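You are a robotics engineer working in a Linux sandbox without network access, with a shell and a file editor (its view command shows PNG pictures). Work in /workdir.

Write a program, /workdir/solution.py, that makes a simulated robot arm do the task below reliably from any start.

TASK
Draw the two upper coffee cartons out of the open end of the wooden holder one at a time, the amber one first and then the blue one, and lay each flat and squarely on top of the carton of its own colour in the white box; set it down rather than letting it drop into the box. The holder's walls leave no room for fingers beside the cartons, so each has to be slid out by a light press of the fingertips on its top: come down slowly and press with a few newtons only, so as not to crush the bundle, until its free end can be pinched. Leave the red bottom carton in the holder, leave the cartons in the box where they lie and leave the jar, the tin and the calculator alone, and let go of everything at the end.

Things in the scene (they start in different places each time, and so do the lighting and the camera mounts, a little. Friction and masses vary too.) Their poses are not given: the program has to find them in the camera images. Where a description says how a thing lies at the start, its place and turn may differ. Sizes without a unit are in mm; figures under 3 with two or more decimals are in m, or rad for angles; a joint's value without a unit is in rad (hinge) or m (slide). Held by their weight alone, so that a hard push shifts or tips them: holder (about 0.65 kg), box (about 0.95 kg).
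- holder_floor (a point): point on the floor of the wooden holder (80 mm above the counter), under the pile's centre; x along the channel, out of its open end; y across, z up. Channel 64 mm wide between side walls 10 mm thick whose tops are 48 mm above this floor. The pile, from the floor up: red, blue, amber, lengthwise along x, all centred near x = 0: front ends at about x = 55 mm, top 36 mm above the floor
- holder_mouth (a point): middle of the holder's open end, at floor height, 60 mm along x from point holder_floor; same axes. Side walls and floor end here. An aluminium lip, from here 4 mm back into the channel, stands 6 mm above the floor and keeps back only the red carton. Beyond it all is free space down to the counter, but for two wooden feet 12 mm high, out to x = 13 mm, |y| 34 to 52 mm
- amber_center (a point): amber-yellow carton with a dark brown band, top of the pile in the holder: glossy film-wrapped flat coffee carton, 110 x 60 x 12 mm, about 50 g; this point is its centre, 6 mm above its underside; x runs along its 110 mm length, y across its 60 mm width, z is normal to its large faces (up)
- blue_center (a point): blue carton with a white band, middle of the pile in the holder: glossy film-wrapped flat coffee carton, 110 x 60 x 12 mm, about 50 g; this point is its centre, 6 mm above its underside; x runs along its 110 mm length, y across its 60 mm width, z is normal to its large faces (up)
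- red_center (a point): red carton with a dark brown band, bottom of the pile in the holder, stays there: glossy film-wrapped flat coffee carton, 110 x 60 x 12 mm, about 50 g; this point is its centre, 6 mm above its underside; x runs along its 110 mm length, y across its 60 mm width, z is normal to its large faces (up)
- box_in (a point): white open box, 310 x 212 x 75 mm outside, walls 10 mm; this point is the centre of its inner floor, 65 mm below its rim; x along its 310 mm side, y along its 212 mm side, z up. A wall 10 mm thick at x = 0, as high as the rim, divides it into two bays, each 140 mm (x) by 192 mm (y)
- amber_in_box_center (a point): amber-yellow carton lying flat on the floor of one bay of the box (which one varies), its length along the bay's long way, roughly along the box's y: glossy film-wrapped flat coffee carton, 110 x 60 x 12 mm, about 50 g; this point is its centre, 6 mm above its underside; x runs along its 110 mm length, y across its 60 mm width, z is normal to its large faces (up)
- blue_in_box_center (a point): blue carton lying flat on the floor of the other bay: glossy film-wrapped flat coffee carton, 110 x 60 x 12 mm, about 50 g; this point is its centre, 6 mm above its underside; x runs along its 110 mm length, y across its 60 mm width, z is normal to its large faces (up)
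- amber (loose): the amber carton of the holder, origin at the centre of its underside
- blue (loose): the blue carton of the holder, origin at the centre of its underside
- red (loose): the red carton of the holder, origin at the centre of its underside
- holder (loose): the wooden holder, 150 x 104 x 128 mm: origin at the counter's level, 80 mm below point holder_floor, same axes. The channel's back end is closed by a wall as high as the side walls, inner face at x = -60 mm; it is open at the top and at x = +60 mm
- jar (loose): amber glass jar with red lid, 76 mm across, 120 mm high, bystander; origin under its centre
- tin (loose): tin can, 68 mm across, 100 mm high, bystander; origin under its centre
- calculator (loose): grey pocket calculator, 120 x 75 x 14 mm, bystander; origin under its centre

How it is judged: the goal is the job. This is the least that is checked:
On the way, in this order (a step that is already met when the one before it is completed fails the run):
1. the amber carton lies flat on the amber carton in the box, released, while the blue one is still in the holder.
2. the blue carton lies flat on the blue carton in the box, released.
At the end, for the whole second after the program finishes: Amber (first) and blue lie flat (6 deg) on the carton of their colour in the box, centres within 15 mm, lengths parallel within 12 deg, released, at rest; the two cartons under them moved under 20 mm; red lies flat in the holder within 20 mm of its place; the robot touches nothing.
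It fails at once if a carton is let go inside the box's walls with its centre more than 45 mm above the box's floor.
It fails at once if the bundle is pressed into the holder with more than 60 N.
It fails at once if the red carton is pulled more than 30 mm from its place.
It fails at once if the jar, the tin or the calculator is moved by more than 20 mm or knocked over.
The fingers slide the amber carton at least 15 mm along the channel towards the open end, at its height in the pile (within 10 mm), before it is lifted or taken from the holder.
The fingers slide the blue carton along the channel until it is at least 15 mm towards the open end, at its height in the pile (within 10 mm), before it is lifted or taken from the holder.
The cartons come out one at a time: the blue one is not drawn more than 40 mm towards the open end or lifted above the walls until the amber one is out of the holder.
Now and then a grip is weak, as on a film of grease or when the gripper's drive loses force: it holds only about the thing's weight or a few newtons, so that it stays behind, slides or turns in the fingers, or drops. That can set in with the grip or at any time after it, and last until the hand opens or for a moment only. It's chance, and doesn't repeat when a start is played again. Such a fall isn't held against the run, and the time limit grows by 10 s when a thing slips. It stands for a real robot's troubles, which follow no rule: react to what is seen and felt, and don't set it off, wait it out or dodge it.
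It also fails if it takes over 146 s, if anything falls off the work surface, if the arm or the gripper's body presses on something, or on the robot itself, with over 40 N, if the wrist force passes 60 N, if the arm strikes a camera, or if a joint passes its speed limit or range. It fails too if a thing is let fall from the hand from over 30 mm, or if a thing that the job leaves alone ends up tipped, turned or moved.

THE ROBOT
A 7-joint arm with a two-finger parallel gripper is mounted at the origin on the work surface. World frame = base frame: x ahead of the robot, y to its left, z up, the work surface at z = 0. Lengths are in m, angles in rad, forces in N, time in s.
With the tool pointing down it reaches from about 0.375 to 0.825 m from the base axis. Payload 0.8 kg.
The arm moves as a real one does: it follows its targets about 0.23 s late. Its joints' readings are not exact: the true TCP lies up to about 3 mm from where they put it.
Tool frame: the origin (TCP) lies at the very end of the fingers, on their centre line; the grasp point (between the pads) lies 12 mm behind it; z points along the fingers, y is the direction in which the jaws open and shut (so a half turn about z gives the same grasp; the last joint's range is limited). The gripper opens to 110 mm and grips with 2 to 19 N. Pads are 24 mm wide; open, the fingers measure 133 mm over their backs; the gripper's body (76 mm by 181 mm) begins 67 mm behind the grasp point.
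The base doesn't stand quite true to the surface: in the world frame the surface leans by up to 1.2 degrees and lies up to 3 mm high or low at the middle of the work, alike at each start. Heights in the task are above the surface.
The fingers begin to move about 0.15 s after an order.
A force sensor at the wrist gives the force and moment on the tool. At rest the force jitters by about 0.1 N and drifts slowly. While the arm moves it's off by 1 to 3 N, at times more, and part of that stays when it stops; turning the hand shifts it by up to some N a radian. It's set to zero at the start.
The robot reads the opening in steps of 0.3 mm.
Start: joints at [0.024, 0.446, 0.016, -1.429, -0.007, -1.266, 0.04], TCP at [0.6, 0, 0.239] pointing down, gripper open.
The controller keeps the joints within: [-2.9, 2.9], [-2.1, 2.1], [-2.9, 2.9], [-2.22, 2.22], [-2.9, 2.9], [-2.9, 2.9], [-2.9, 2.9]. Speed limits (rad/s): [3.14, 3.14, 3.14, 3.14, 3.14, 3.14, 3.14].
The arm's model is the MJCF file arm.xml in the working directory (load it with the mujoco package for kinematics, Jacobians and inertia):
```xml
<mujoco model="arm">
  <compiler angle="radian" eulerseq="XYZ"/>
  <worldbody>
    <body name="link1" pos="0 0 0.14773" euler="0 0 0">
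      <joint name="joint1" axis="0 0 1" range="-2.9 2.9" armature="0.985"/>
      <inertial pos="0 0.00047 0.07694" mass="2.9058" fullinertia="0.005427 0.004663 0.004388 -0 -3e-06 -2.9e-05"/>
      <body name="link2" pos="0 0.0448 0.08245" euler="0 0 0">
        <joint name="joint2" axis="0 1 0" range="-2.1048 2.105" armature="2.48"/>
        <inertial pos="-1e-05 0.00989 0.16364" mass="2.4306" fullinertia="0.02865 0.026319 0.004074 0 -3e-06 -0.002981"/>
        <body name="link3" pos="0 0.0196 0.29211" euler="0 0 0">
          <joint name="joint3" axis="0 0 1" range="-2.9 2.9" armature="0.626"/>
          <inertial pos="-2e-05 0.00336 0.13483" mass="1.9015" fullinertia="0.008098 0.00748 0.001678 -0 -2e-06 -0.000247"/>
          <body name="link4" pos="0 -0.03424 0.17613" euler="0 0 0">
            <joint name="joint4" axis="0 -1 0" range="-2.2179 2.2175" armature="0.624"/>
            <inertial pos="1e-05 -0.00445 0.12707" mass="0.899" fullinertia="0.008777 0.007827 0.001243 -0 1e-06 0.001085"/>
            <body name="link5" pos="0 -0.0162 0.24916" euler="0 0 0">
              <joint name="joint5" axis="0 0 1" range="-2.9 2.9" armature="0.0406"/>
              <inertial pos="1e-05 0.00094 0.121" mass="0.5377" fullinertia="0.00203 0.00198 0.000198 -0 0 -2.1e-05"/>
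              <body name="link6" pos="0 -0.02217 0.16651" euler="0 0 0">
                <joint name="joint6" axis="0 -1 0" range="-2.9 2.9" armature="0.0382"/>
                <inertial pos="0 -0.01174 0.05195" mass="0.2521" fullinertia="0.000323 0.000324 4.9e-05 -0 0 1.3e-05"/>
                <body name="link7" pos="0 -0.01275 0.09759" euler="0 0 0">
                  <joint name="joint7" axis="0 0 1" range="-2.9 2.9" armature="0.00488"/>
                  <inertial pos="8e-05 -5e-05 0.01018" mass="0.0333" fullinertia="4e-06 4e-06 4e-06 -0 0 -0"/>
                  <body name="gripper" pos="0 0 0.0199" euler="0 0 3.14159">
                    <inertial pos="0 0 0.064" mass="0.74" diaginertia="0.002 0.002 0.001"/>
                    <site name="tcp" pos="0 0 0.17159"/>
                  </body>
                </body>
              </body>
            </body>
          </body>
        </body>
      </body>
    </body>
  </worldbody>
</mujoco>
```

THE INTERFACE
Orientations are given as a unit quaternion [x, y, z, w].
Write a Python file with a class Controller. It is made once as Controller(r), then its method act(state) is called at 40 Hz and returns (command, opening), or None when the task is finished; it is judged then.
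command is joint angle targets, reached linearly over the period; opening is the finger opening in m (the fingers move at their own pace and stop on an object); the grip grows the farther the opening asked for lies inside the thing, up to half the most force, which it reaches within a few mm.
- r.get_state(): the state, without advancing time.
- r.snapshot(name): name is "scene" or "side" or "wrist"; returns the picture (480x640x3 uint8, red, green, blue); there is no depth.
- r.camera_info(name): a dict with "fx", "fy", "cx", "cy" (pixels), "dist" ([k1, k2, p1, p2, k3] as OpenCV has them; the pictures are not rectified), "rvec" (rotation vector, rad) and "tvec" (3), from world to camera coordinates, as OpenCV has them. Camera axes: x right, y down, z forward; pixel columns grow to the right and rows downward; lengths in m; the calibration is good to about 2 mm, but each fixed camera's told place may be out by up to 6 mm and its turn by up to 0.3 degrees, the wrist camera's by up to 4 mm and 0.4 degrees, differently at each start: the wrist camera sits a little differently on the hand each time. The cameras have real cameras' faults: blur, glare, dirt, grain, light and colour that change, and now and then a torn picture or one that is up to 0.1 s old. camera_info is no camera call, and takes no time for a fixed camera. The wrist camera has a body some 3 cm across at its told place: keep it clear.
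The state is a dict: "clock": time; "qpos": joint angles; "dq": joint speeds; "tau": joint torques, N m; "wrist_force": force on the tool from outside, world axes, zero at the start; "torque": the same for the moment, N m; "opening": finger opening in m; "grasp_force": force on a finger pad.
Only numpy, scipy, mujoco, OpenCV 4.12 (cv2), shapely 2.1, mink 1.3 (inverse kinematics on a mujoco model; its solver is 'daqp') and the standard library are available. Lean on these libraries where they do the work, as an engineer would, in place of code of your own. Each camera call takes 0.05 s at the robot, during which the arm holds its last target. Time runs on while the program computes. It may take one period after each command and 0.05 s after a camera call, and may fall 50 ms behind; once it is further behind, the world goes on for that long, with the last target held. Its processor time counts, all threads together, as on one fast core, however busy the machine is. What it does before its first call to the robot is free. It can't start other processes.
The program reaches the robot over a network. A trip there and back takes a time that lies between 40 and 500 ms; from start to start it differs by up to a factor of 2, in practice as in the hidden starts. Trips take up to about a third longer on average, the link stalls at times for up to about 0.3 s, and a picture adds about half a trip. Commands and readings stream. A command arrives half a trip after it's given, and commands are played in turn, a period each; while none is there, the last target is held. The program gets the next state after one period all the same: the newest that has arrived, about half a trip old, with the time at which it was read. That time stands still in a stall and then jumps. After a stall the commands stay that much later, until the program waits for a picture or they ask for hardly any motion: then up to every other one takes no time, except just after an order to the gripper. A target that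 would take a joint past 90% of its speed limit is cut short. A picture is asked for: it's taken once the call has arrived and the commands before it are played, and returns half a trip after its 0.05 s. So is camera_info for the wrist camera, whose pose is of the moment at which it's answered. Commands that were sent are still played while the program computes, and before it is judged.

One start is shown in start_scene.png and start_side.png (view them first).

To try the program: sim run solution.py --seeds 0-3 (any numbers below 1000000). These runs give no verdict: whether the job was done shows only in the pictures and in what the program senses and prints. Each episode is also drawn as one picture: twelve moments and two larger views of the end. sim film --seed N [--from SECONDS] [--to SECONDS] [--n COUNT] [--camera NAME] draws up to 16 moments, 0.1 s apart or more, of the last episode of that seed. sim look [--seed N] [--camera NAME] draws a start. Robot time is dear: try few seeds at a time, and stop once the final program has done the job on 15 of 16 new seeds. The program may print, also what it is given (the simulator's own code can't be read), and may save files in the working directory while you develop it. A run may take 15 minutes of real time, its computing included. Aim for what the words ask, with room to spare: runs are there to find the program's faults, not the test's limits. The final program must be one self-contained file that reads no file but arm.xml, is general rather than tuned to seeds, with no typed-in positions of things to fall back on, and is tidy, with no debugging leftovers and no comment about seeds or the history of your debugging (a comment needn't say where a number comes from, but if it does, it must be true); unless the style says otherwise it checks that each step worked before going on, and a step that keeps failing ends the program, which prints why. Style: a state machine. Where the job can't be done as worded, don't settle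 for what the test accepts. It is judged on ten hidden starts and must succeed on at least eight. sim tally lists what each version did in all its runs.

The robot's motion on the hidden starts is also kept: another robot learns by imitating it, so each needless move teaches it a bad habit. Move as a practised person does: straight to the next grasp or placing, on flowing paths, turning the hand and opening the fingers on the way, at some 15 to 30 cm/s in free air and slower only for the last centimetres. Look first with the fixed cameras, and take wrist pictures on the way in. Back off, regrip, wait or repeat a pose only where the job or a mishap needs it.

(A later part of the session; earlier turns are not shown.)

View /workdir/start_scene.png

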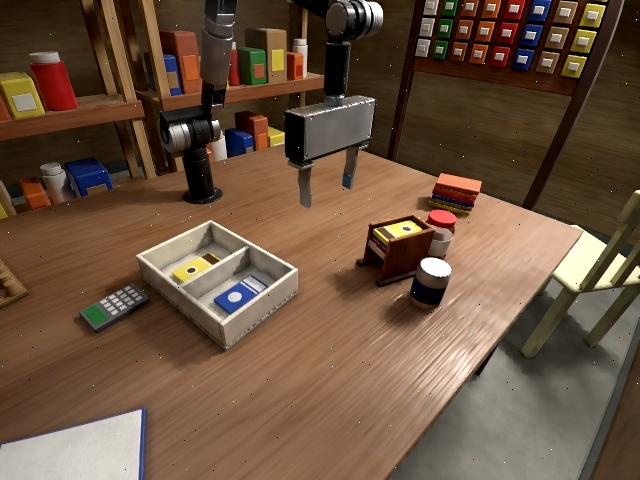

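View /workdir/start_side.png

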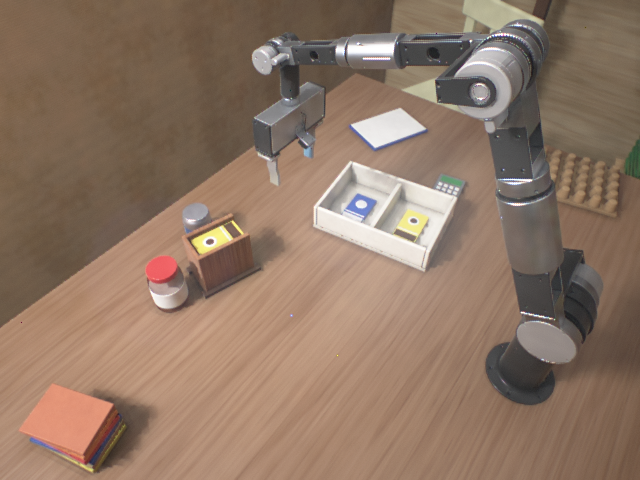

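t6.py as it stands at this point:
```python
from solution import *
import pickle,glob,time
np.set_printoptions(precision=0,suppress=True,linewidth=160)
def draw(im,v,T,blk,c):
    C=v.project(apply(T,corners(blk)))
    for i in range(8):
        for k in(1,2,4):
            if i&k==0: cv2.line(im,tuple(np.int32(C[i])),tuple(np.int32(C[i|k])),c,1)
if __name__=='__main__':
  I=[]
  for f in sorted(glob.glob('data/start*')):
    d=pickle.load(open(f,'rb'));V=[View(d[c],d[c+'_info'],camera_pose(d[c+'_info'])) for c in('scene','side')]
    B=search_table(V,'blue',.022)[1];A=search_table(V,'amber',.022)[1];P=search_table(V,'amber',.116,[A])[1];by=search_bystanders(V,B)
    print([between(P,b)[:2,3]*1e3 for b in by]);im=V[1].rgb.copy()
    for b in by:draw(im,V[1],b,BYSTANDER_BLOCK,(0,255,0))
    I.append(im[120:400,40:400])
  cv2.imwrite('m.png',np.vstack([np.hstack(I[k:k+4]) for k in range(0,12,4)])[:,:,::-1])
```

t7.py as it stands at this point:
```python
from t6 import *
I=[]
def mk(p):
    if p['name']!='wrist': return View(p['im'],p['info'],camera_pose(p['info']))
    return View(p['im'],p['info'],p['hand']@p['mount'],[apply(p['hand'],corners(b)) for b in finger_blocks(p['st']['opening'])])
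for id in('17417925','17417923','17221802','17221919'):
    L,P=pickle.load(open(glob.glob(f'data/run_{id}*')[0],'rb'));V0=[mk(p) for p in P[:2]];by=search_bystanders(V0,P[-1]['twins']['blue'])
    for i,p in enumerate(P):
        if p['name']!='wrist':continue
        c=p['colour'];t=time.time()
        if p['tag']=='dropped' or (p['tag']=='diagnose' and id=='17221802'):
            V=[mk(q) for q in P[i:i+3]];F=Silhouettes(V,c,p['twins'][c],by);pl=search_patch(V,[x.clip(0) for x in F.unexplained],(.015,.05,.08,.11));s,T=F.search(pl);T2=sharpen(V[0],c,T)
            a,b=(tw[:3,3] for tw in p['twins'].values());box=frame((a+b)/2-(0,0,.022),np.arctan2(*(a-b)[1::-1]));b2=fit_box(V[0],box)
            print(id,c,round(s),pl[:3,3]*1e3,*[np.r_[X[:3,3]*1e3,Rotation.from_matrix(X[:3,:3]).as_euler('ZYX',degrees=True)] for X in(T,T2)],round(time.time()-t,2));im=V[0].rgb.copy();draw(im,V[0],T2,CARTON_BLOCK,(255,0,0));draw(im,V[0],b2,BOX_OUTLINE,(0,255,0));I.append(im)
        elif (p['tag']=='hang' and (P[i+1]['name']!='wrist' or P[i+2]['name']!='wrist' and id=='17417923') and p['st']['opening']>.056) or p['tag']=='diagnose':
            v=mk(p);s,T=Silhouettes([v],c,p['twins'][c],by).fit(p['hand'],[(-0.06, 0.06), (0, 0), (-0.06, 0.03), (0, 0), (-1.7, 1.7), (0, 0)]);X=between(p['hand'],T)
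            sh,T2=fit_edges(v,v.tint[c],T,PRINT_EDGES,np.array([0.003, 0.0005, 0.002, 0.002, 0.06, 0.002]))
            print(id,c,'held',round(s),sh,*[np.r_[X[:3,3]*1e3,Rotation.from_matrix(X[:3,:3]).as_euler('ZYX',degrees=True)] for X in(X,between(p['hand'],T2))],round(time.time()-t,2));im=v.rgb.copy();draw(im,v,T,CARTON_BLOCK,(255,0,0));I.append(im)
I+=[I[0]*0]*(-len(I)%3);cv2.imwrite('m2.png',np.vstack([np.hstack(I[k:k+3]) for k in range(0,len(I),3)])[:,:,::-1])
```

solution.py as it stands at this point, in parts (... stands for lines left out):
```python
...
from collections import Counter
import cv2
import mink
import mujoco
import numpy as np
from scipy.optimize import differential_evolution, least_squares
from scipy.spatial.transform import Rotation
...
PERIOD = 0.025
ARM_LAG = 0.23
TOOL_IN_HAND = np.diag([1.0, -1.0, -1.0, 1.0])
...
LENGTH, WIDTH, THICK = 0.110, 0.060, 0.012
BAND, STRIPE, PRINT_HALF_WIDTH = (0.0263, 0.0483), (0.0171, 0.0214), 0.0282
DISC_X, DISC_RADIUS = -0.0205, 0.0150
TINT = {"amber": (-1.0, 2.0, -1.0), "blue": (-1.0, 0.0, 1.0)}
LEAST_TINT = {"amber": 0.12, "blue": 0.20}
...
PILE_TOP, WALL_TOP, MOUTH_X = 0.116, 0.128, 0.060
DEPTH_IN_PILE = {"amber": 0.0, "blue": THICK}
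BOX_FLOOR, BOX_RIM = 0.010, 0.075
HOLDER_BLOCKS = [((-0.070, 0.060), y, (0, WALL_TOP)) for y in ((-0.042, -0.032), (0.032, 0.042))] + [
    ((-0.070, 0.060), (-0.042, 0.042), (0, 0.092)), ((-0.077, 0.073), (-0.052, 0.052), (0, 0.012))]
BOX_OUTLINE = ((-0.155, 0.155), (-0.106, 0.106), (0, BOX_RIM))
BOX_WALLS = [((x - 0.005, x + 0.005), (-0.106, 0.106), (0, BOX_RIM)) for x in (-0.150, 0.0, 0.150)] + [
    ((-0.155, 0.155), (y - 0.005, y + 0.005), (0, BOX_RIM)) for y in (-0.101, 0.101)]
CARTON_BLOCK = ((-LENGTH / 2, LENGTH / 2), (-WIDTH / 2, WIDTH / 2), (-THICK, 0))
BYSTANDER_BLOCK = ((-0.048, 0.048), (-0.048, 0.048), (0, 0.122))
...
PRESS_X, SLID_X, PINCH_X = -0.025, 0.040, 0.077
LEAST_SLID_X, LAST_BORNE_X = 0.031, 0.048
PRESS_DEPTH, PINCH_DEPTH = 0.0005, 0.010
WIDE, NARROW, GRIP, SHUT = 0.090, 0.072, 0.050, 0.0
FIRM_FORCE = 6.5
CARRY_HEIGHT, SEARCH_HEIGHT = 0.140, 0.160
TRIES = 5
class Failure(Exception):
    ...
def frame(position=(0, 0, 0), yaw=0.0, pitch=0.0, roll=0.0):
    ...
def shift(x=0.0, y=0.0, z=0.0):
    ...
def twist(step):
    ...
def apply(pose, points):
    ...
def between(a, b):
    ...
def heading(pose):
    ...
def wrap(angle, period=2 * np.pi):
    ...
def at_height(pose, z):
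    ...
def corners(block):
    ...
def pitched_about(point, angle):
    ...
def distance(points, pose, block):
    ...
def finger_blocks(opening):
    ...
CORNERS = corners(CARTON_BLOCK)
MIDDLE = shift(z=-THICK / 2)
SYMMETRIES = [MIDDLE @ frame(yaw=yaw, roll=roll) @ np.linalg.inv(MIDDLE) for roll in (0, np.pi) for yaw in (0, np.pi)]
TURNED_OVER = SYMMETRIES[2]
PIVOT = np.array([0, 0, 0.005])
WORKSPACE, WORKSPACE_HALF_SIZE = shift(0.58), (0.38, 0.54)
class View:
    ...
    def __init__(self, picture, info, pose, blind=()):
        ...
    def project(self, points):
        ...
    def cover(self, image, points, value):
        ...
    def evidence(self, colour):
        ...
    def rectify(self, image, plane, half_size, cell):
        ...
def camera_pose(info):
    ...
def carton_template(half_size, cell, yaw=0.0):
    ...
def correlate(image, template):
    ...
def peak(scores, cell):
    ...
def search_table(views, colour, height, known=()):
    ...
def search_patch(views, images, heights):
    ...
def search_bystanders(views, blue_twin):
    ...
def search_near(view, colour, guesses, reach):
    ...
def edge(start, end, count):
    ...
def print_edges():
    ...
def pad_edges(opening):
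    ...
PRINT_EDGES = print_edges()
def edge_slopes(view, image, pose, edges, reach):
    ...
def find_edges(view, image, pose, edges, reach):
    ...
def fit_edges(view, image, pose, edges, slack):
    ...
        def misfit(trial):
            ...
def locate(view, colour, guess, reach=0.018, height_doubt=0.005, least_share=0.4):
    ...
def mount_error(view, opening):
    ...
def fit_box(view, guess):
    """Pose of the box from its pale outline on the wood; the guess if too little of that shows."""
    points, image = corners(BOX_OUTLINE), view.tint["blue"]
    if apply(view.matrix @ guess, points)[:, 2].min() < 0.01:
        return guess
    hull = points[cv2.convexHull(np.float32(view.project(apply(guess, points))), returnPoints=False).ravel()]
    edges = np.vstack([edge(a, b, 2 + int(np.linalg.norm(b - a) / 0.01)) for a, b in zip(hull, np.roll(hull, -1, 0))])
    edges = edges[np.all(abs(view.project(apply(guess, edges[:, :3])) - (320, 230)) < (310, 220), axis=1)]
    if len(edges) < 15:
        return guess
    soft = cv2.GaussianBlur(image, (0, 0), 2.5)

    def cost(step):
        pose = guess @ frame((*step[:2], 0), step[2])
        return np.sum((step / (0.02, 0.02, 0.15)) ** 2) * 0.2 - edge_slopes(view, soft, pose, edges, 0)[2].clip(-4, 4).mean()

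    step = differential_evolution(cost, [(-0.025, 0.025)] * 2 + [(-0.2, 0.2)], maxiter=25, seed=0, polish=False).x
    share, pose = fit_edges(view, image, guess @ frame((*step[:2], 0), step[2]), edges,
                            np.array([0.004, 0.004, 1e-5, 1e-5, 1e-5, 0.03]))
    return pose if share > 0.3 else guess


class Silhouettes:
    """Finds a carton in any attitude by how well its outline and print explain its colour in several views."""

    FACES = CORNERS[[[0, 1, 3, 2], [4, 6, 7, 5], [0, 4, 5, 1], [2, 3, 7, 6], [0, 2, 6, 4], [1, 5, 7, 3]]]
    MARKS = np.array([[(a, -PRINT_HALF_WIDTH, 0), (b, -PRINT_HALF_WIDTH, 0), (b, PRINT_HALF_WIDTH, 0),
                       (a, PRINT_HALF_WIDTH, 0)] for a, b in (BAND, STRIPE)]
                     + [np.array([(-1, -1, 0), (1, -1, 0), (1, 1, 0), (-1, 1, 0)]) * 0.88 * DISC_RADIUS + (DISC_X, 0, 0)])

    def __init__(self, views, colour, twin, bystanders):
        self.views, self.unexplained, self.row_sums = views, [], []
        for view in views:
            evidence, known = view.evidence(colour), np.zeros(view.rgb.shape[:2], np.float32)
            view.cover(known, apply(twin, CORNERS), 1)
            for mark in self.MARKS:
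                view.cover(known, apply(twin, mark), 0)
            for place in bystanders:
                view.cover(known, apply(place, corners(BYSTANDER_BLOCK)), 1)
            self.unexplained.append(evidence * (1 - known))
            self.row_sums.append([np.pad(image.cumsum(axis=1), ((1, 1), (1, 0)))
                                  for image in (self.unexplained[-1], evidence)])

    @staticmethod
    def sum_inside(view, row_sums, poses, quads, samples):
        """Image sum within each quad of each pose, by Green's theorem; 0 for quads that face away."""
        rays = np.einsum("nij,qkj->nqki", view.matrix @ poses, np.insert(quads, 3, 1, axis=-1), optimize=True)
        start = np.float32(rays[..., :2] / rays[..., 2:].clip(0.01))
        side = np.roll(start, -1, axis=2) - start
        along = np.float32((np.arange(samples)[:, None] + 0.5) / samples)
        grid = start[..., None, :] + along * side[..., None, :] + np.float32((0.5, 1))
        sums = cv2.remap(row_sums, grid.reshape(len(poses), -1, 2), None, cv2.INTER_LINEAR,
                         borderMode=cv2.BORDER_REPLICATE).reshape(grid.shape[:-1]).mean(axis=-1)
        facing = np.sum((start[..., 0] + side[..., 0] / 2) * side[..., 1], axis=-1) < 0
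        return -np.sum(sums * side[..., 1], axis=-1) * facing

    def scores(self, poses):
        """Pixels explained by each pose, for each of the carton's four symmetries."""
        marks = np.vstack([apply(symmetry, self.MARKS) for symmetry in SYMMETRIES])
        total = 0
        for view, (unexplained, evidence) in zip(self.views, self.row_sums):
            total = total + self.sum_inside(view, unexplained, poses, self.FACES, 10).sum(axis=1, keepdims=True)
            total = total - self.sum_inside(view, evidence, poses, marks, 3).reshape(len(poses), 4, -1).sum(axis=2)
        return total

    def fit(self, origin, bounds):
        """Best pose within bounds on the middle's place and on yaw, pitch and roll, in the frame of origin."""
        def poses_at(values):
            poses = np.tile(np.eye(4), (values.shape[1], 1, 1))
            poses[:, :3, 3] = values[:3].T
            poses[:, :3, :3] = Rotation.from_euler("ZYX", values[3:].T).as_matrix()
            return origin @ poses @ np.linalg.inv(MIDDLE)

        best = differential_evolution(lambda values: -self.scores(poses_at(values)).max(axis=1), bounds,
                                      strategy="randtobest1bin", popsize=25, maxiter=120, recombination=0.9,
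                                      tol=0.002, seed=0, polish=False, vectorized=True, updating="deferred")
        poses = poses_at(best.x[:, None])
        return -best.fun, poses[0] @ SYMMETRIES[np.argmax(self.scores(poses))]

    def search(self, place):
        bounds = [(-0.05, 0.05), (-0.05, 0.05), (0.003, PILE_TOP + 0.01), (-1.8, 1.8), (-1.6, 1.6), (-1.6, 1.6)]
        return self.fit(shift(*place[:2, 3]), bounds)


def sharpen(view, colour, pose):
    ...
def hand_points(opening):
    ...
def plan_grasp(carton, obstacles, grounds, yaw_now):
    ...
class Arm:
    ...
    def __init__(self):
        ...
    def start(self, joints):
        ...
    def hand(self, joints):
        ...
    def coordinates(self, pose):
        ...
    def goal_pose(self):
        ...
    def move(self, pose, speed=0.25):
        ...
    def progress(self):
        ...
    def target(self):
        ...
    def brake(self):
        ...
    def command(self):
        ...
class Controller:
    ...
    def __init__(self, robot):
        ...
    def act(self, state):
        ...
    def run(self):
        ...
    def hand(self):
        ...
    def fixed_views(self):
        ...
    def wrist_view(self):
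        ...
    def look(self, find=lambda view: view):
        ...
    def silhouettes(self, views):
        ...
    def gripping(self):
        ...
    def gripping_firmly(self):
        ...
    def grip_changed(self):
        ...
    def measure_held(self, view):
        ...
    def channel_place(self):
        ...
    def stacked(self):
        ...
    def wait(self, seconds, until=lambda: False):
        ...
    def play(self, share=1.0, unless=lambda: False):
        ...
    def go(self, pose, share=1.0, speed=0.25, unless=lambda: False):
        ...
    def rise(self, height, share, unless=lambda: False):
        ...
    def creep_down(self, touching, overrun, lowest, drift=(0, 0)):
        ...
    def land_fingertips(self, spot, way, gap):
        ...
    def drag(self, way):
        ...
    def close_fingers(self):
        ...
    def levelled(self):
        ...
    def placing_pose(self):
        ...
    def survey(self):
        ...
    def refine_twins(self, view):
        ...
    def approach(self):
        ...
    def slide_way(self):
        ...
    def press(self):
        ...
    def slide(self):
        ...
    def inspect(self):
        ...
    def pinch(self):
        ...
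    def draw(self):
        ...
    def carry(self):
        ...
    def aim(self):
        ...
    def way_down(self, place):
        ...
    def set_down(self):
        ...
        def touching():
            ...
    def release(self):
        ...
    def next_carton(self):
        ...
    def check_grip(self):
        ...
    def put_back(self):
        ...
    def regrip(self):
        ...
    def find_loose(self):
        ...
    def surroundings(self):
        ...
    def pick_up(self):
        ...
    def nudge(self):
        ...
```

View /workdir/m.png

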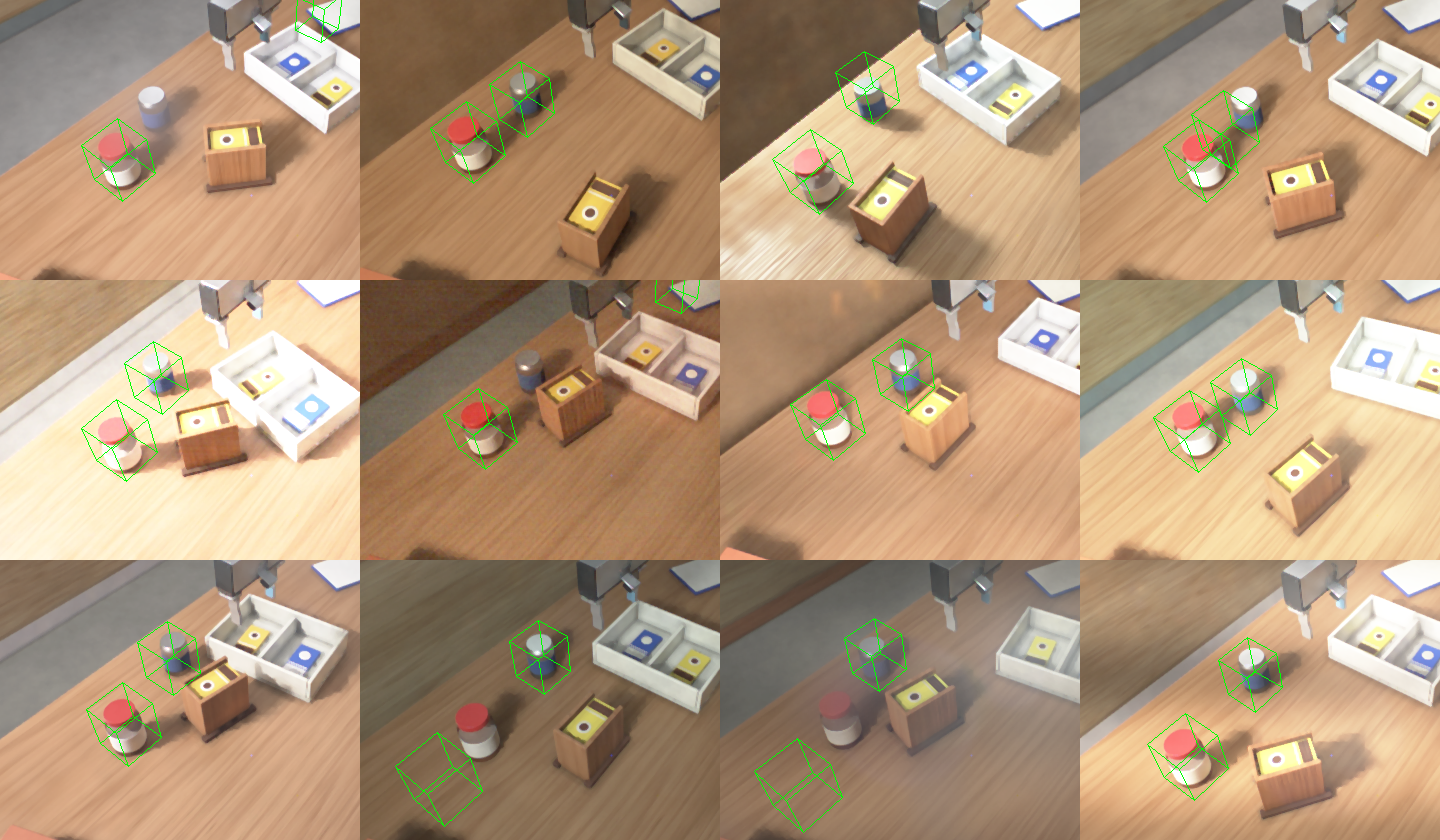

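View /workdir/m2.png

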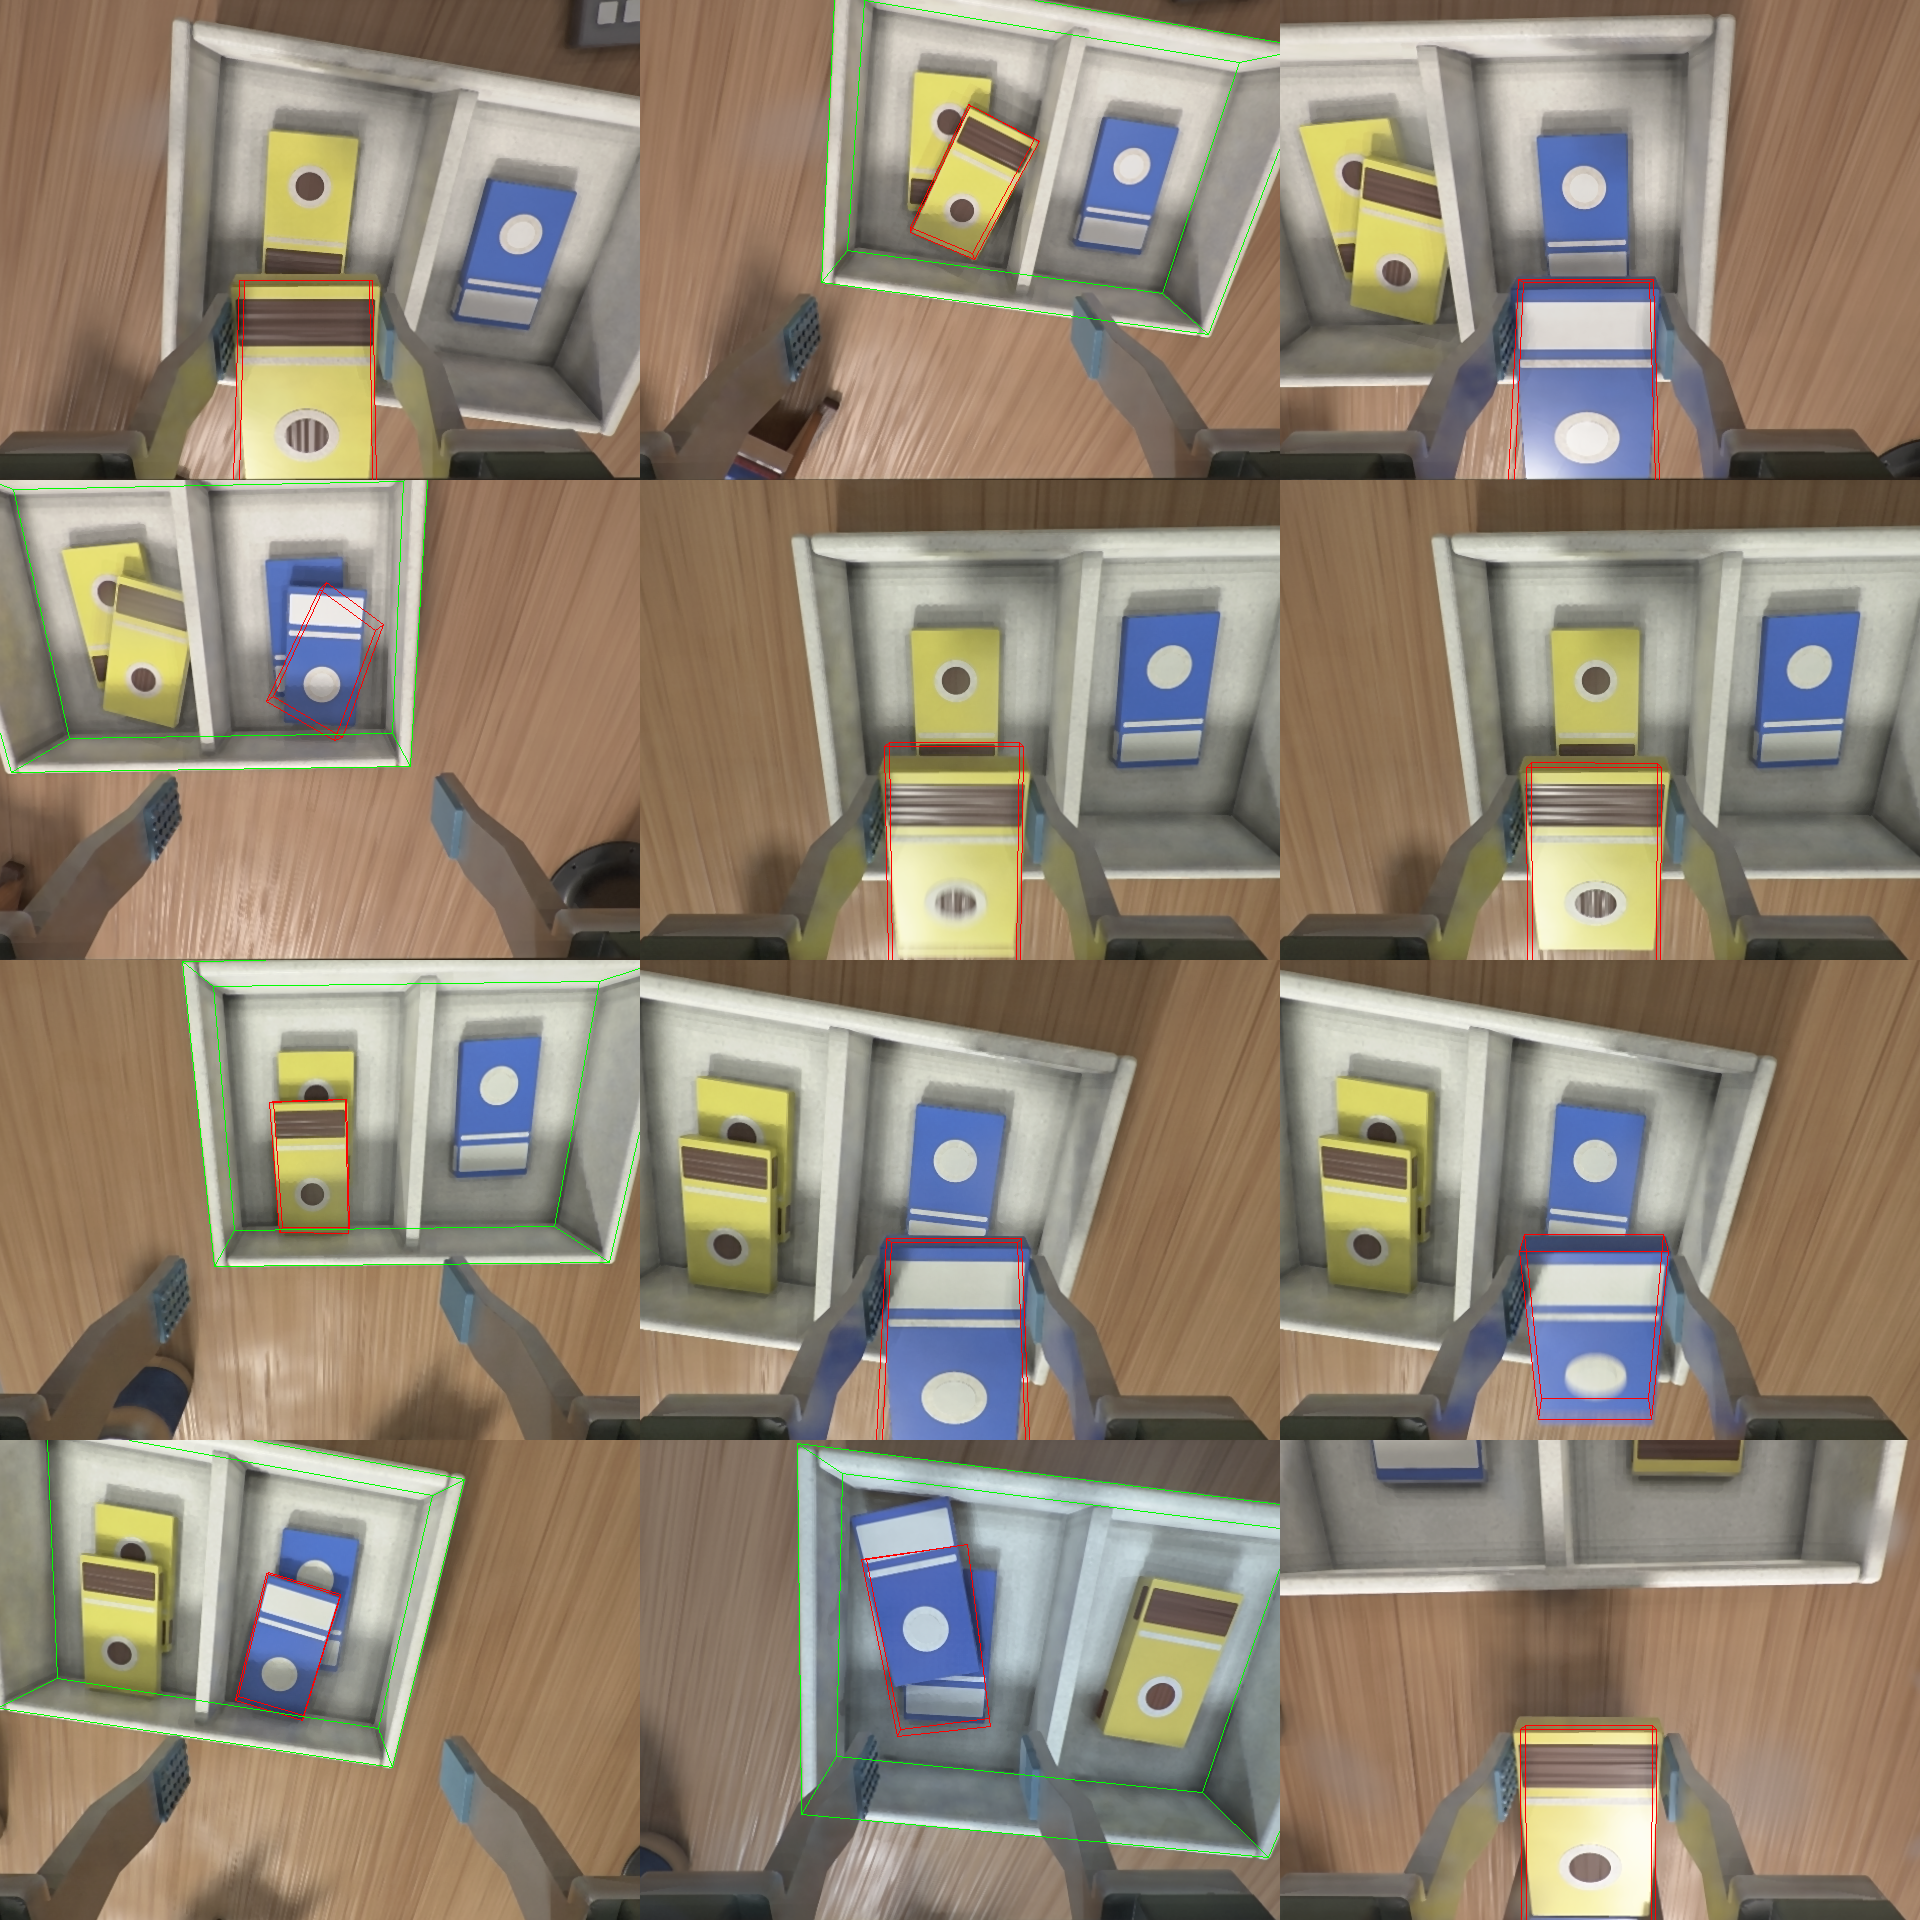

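```bash
cd /workdir; cat > t8.py <<'E'
from t6 import *
exec(open('t7.py').read().split('for id in')[0])
for id,tag,k,c in(('17417925','hang',3,'amber'),('17417925','hang',7,'blue'),('17417923','hang',3,'amber'),('17417925','dropped',1,'blue'),('17221802','diagnose',0,'blue'),('17221919','diagnose',0,'amber')):
    L,P=pickle.load(open(glob.glob(f'data/run_{id}*')[0],'rb'));p=[p for p in P if p['tag']==tag and p['name']=='wrist'][k];v=mk(p)
    F=Silhouettes([v],c,p['twins'][c],[]);I.append(np.uint8(v.evidence(c)*127+128))
    if tag!='dropped':
        print([F.scores((p['hand']@pitched_about(PIVOT,a)@p['held'])[None])[0,0].round() for a in(-.3,-.2,-.1,0,.1,.2,.4)])
cv2.imwrite('m.png',np.vstack([np.hstack(I[k:k+3]) for k in range(0,len(I),3)]))
E
python t8.py
```

View /workdir/m.png

```text
[np.float32(6146.0), np.float32(12700.0), np.float32(18776.0), np.float32(16770.0), np.float32(12681.0), np.float32(14610.0), np.float32(15514.0)]
[np.float32(515.0), np.float32(10183.0), np.float32(14526.0), np.float32(12785.0), np.float32(7889.0), np.float32(6156.0), np.float32(7306.0)]
[np.float32(11608.0), np.float32(16181.0), np.float32(16621.0), np.float32(11828.0), np.float32(6183.0), np.float32(9585.0), np.float32(9293.0)]
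[np.float32(-11870.0), np.float32(-13476.0), np.float32(-15443.0), np.float32(-14624.0), np.float32(-16456.0), np.float32(-15215.0), np.float32(-15385.0)]
[np.float32(3482.0), np.float32(9501.0), np.float32(8667.0), np.float32(4076.0), np.float32(4117.0), np.float32(6330.0), np.float32(5846.0)]
```

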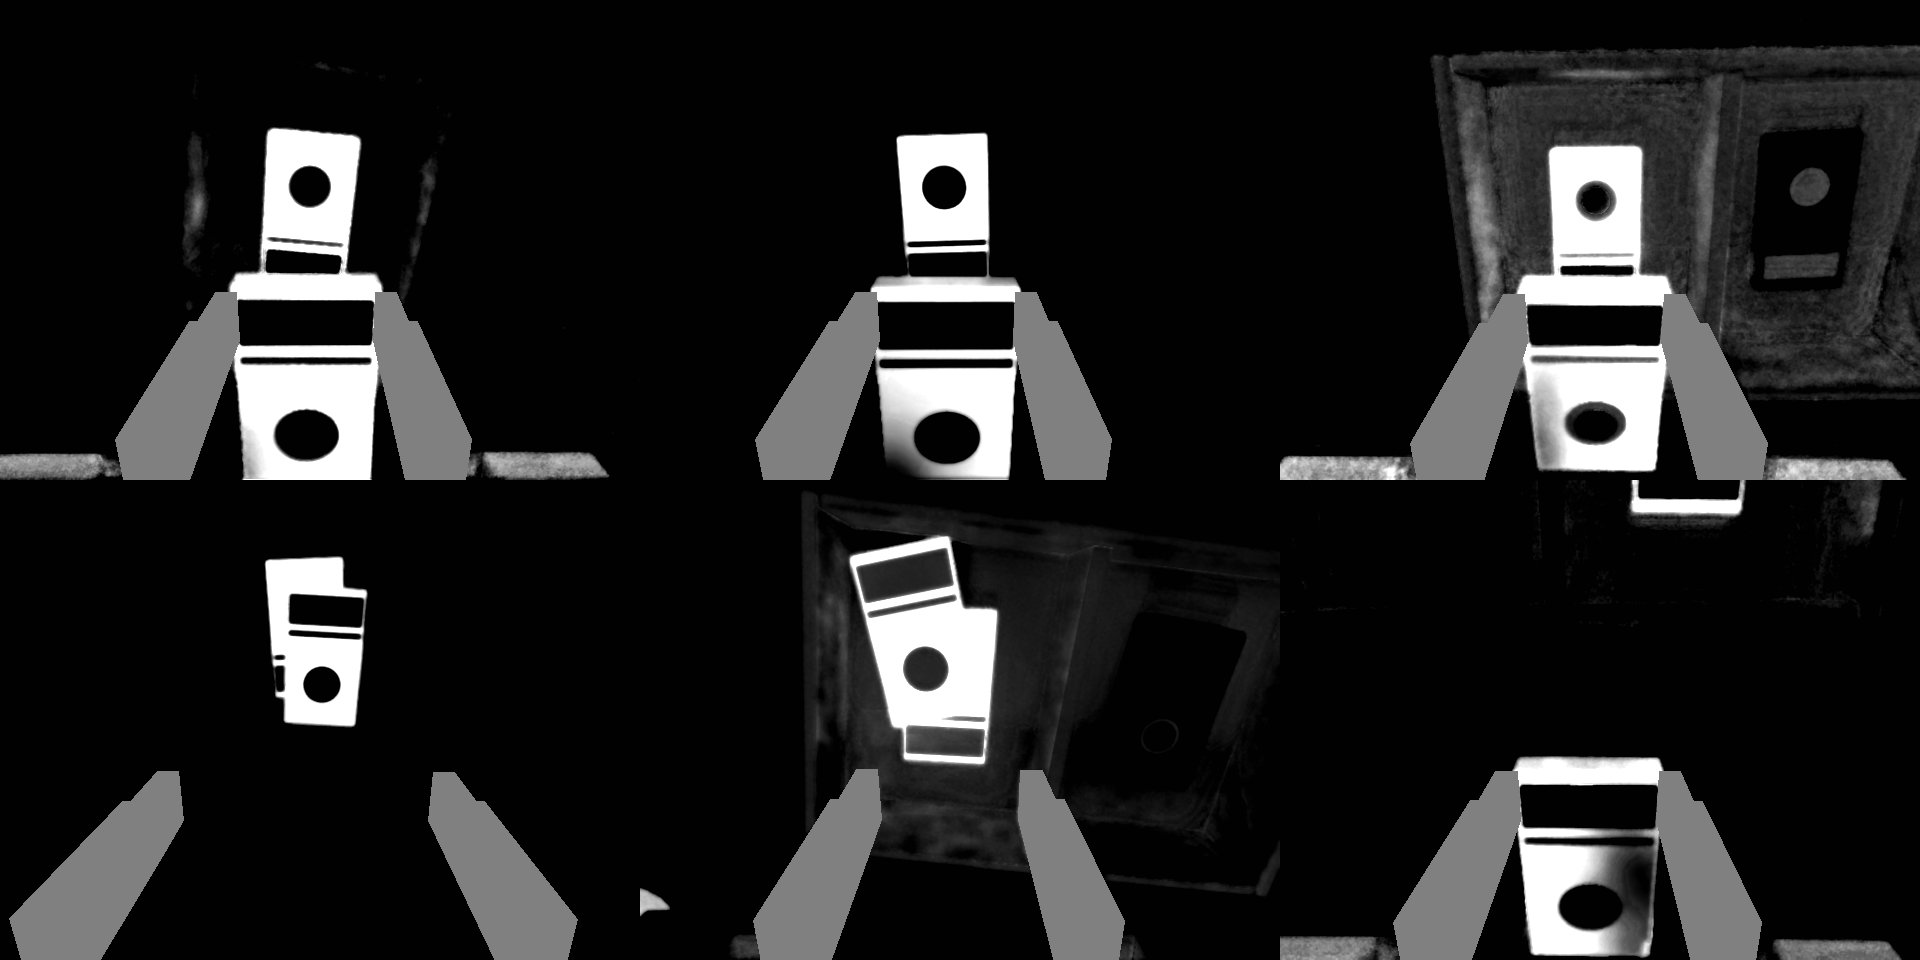

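```bash
cd /workdir; python - <<'E'
s=open('solution.py').read()
def rep(a,b):
    global s
    assert a in s,a
    s=s.replace(a,b)
rep('''            self.row_sums.append([np.pad(image.cumsum(axis=1), ((1, 1), (1, 0)))
                                  for image in (self.unexplained[-1], evidence)])''','''            self.integrals.append([np.float32(cv2.integral(image)) for image in (self.unexplained[-1], evidence)])''')
a=s.index("        along = np.float32((np.arange(samples)");b=s.index("        facing = ")
s=s[:a]+'''        along = np.float32((np.arange(samples)[:, None, None] + [[0.5, 0], [0.5, 1]]) / samples)
        stairs = start[..., None, None, :] + along * side[..., None, None, :] + np.float32(0.5)
        sums = cv2.remap(integral, stairs.reshape(len(poses), -1, 2), None, cv2.INTER_LINEAR,
                         borderMode=cv2.BORDER_REPLICATE).reshape(stairs.shape[:-1])
'''+s[b:]
rep("return -np.sum(sums * side[..., 1], axis=-1) * facing","return np.sum(sums[..., 0] - sums[..., 1], axis=(2, 3)) * facing")
rep("view, row_sums, poses","view, integral, poses");rep("self.row_sums","self.integrals")
rep("self.FACES, 10)","self.FACES, 6)");rep("marks, 3)","marks, 2)")
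rep('''        return self.fit(shift(*place[:2, 3]), bounds)''','''        return max((self.fit(shift(*place[:2, 3]), bounds, seed) for seed in range(tries)), key=lambda item: item[0])''')
rep("def search(self, place):","def search(self, place, tries):")
rep("def fit(self, origin, bounds):","def fit(self, origin, bounds, seed=0):");rep("tol=0.002, seed=0","tol=0.002, seed=seed")
open('solution.py','w').write(s)
E
sed -i 's/s,T=F.search(pl);/print([round(F.fit(shift(*pl[:2,3]),[(-0.05, 0.05), (-0.05, 0.05), (0.003, PILE_TOP + 0.01), (-1.8, 1.8), (-1.6, 1.6), (-1.6, 1.6)],k)[0]) for k in range(6)]);t=time.time();s,T=F.search(pl,3);/' t7.py; python t7.py
```

```text
17417925 amber held 16012 0.9875 [-35.   0.   9.  -0.  -1.  -0.] [-35.  -0.  10.  -0.   1.  -0.] 0.14
[5783, 5779, 5777, 5781, 5782, 5784]
17417925 amber 5783 [ 495. -160.   50.] [ 496. -181.   41.  -97.   15.  -23.] [ 494. -180.   41.  -96.    4.  -20.] 1.69
17417925 blue held 10447 1.0 [-38.   0.   8.  -0.   3.  -0.] [-37.  -0.   9.   0.   1.   0.] 0.13
[5473, 5474, 5471, 5473, 5474, 5474]
17417925 blue 5474 [ 340. -170.   15.] [ 356. -202.   41.  -83.    1.   -1.] [ 356. -202.   42.  -83.   -0.   -0.] 1.78
17417923 amber held 14605 0.8375 [-35.   0.   5.  -0.  -6.   0.] [-36.  -1.   3.  -0.  -7.  -0.] 0.14
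17417923 amber held 13978 1.0 [-34.  -0.   5.  -0.  -9.  -0.] [-35.  -0.   4.  -0.  -7.  -0.] 0.13
[7290, 7288, 7289, 7294, 7292, 7274]
17417923 amber 7290 [ 605. -155.   50.] [ 606. -169.   50.  -88.   10.  -11.] [ 605. -168.   40.  -88.    1.   -8.] 1.24
17417923 blue held 14858 1.0 [-36.   0.   9.  -0.   1.  -0.] [-35.   0.  10.  -0.   1.  -0.] 0.14
17417923 blue held 12676 0.8 [-37.  -0.  -1.  -0. -10.  -0.] [-37.  -0.  -1.  -0.  -9.  -0.] 0.12
[5174, 5176, 5173, 5176, 5175, 5175]
17417923 blue 5176 [ 470. -165.   50.] [ 468. -175.   44.  -96.   -2.    8.] [ 469. -175.   42.  -98.   -2.    4.] 1.73
[6965, 6965, 6966, 6965, 6966, 6966]
17221802 blue 6966 [ 580. -155.   50.] [ 586. -184.   41.  -59.    7.   10.] [ 586. -184.   39.  -59.   -0.    5.] 1.87
17221919 amber held 7336 0.9875 [-39.   0.   2.   0.  -6.   0.] [-39.  -0.   2.  -0.  -5.  -0.] 0.18
```

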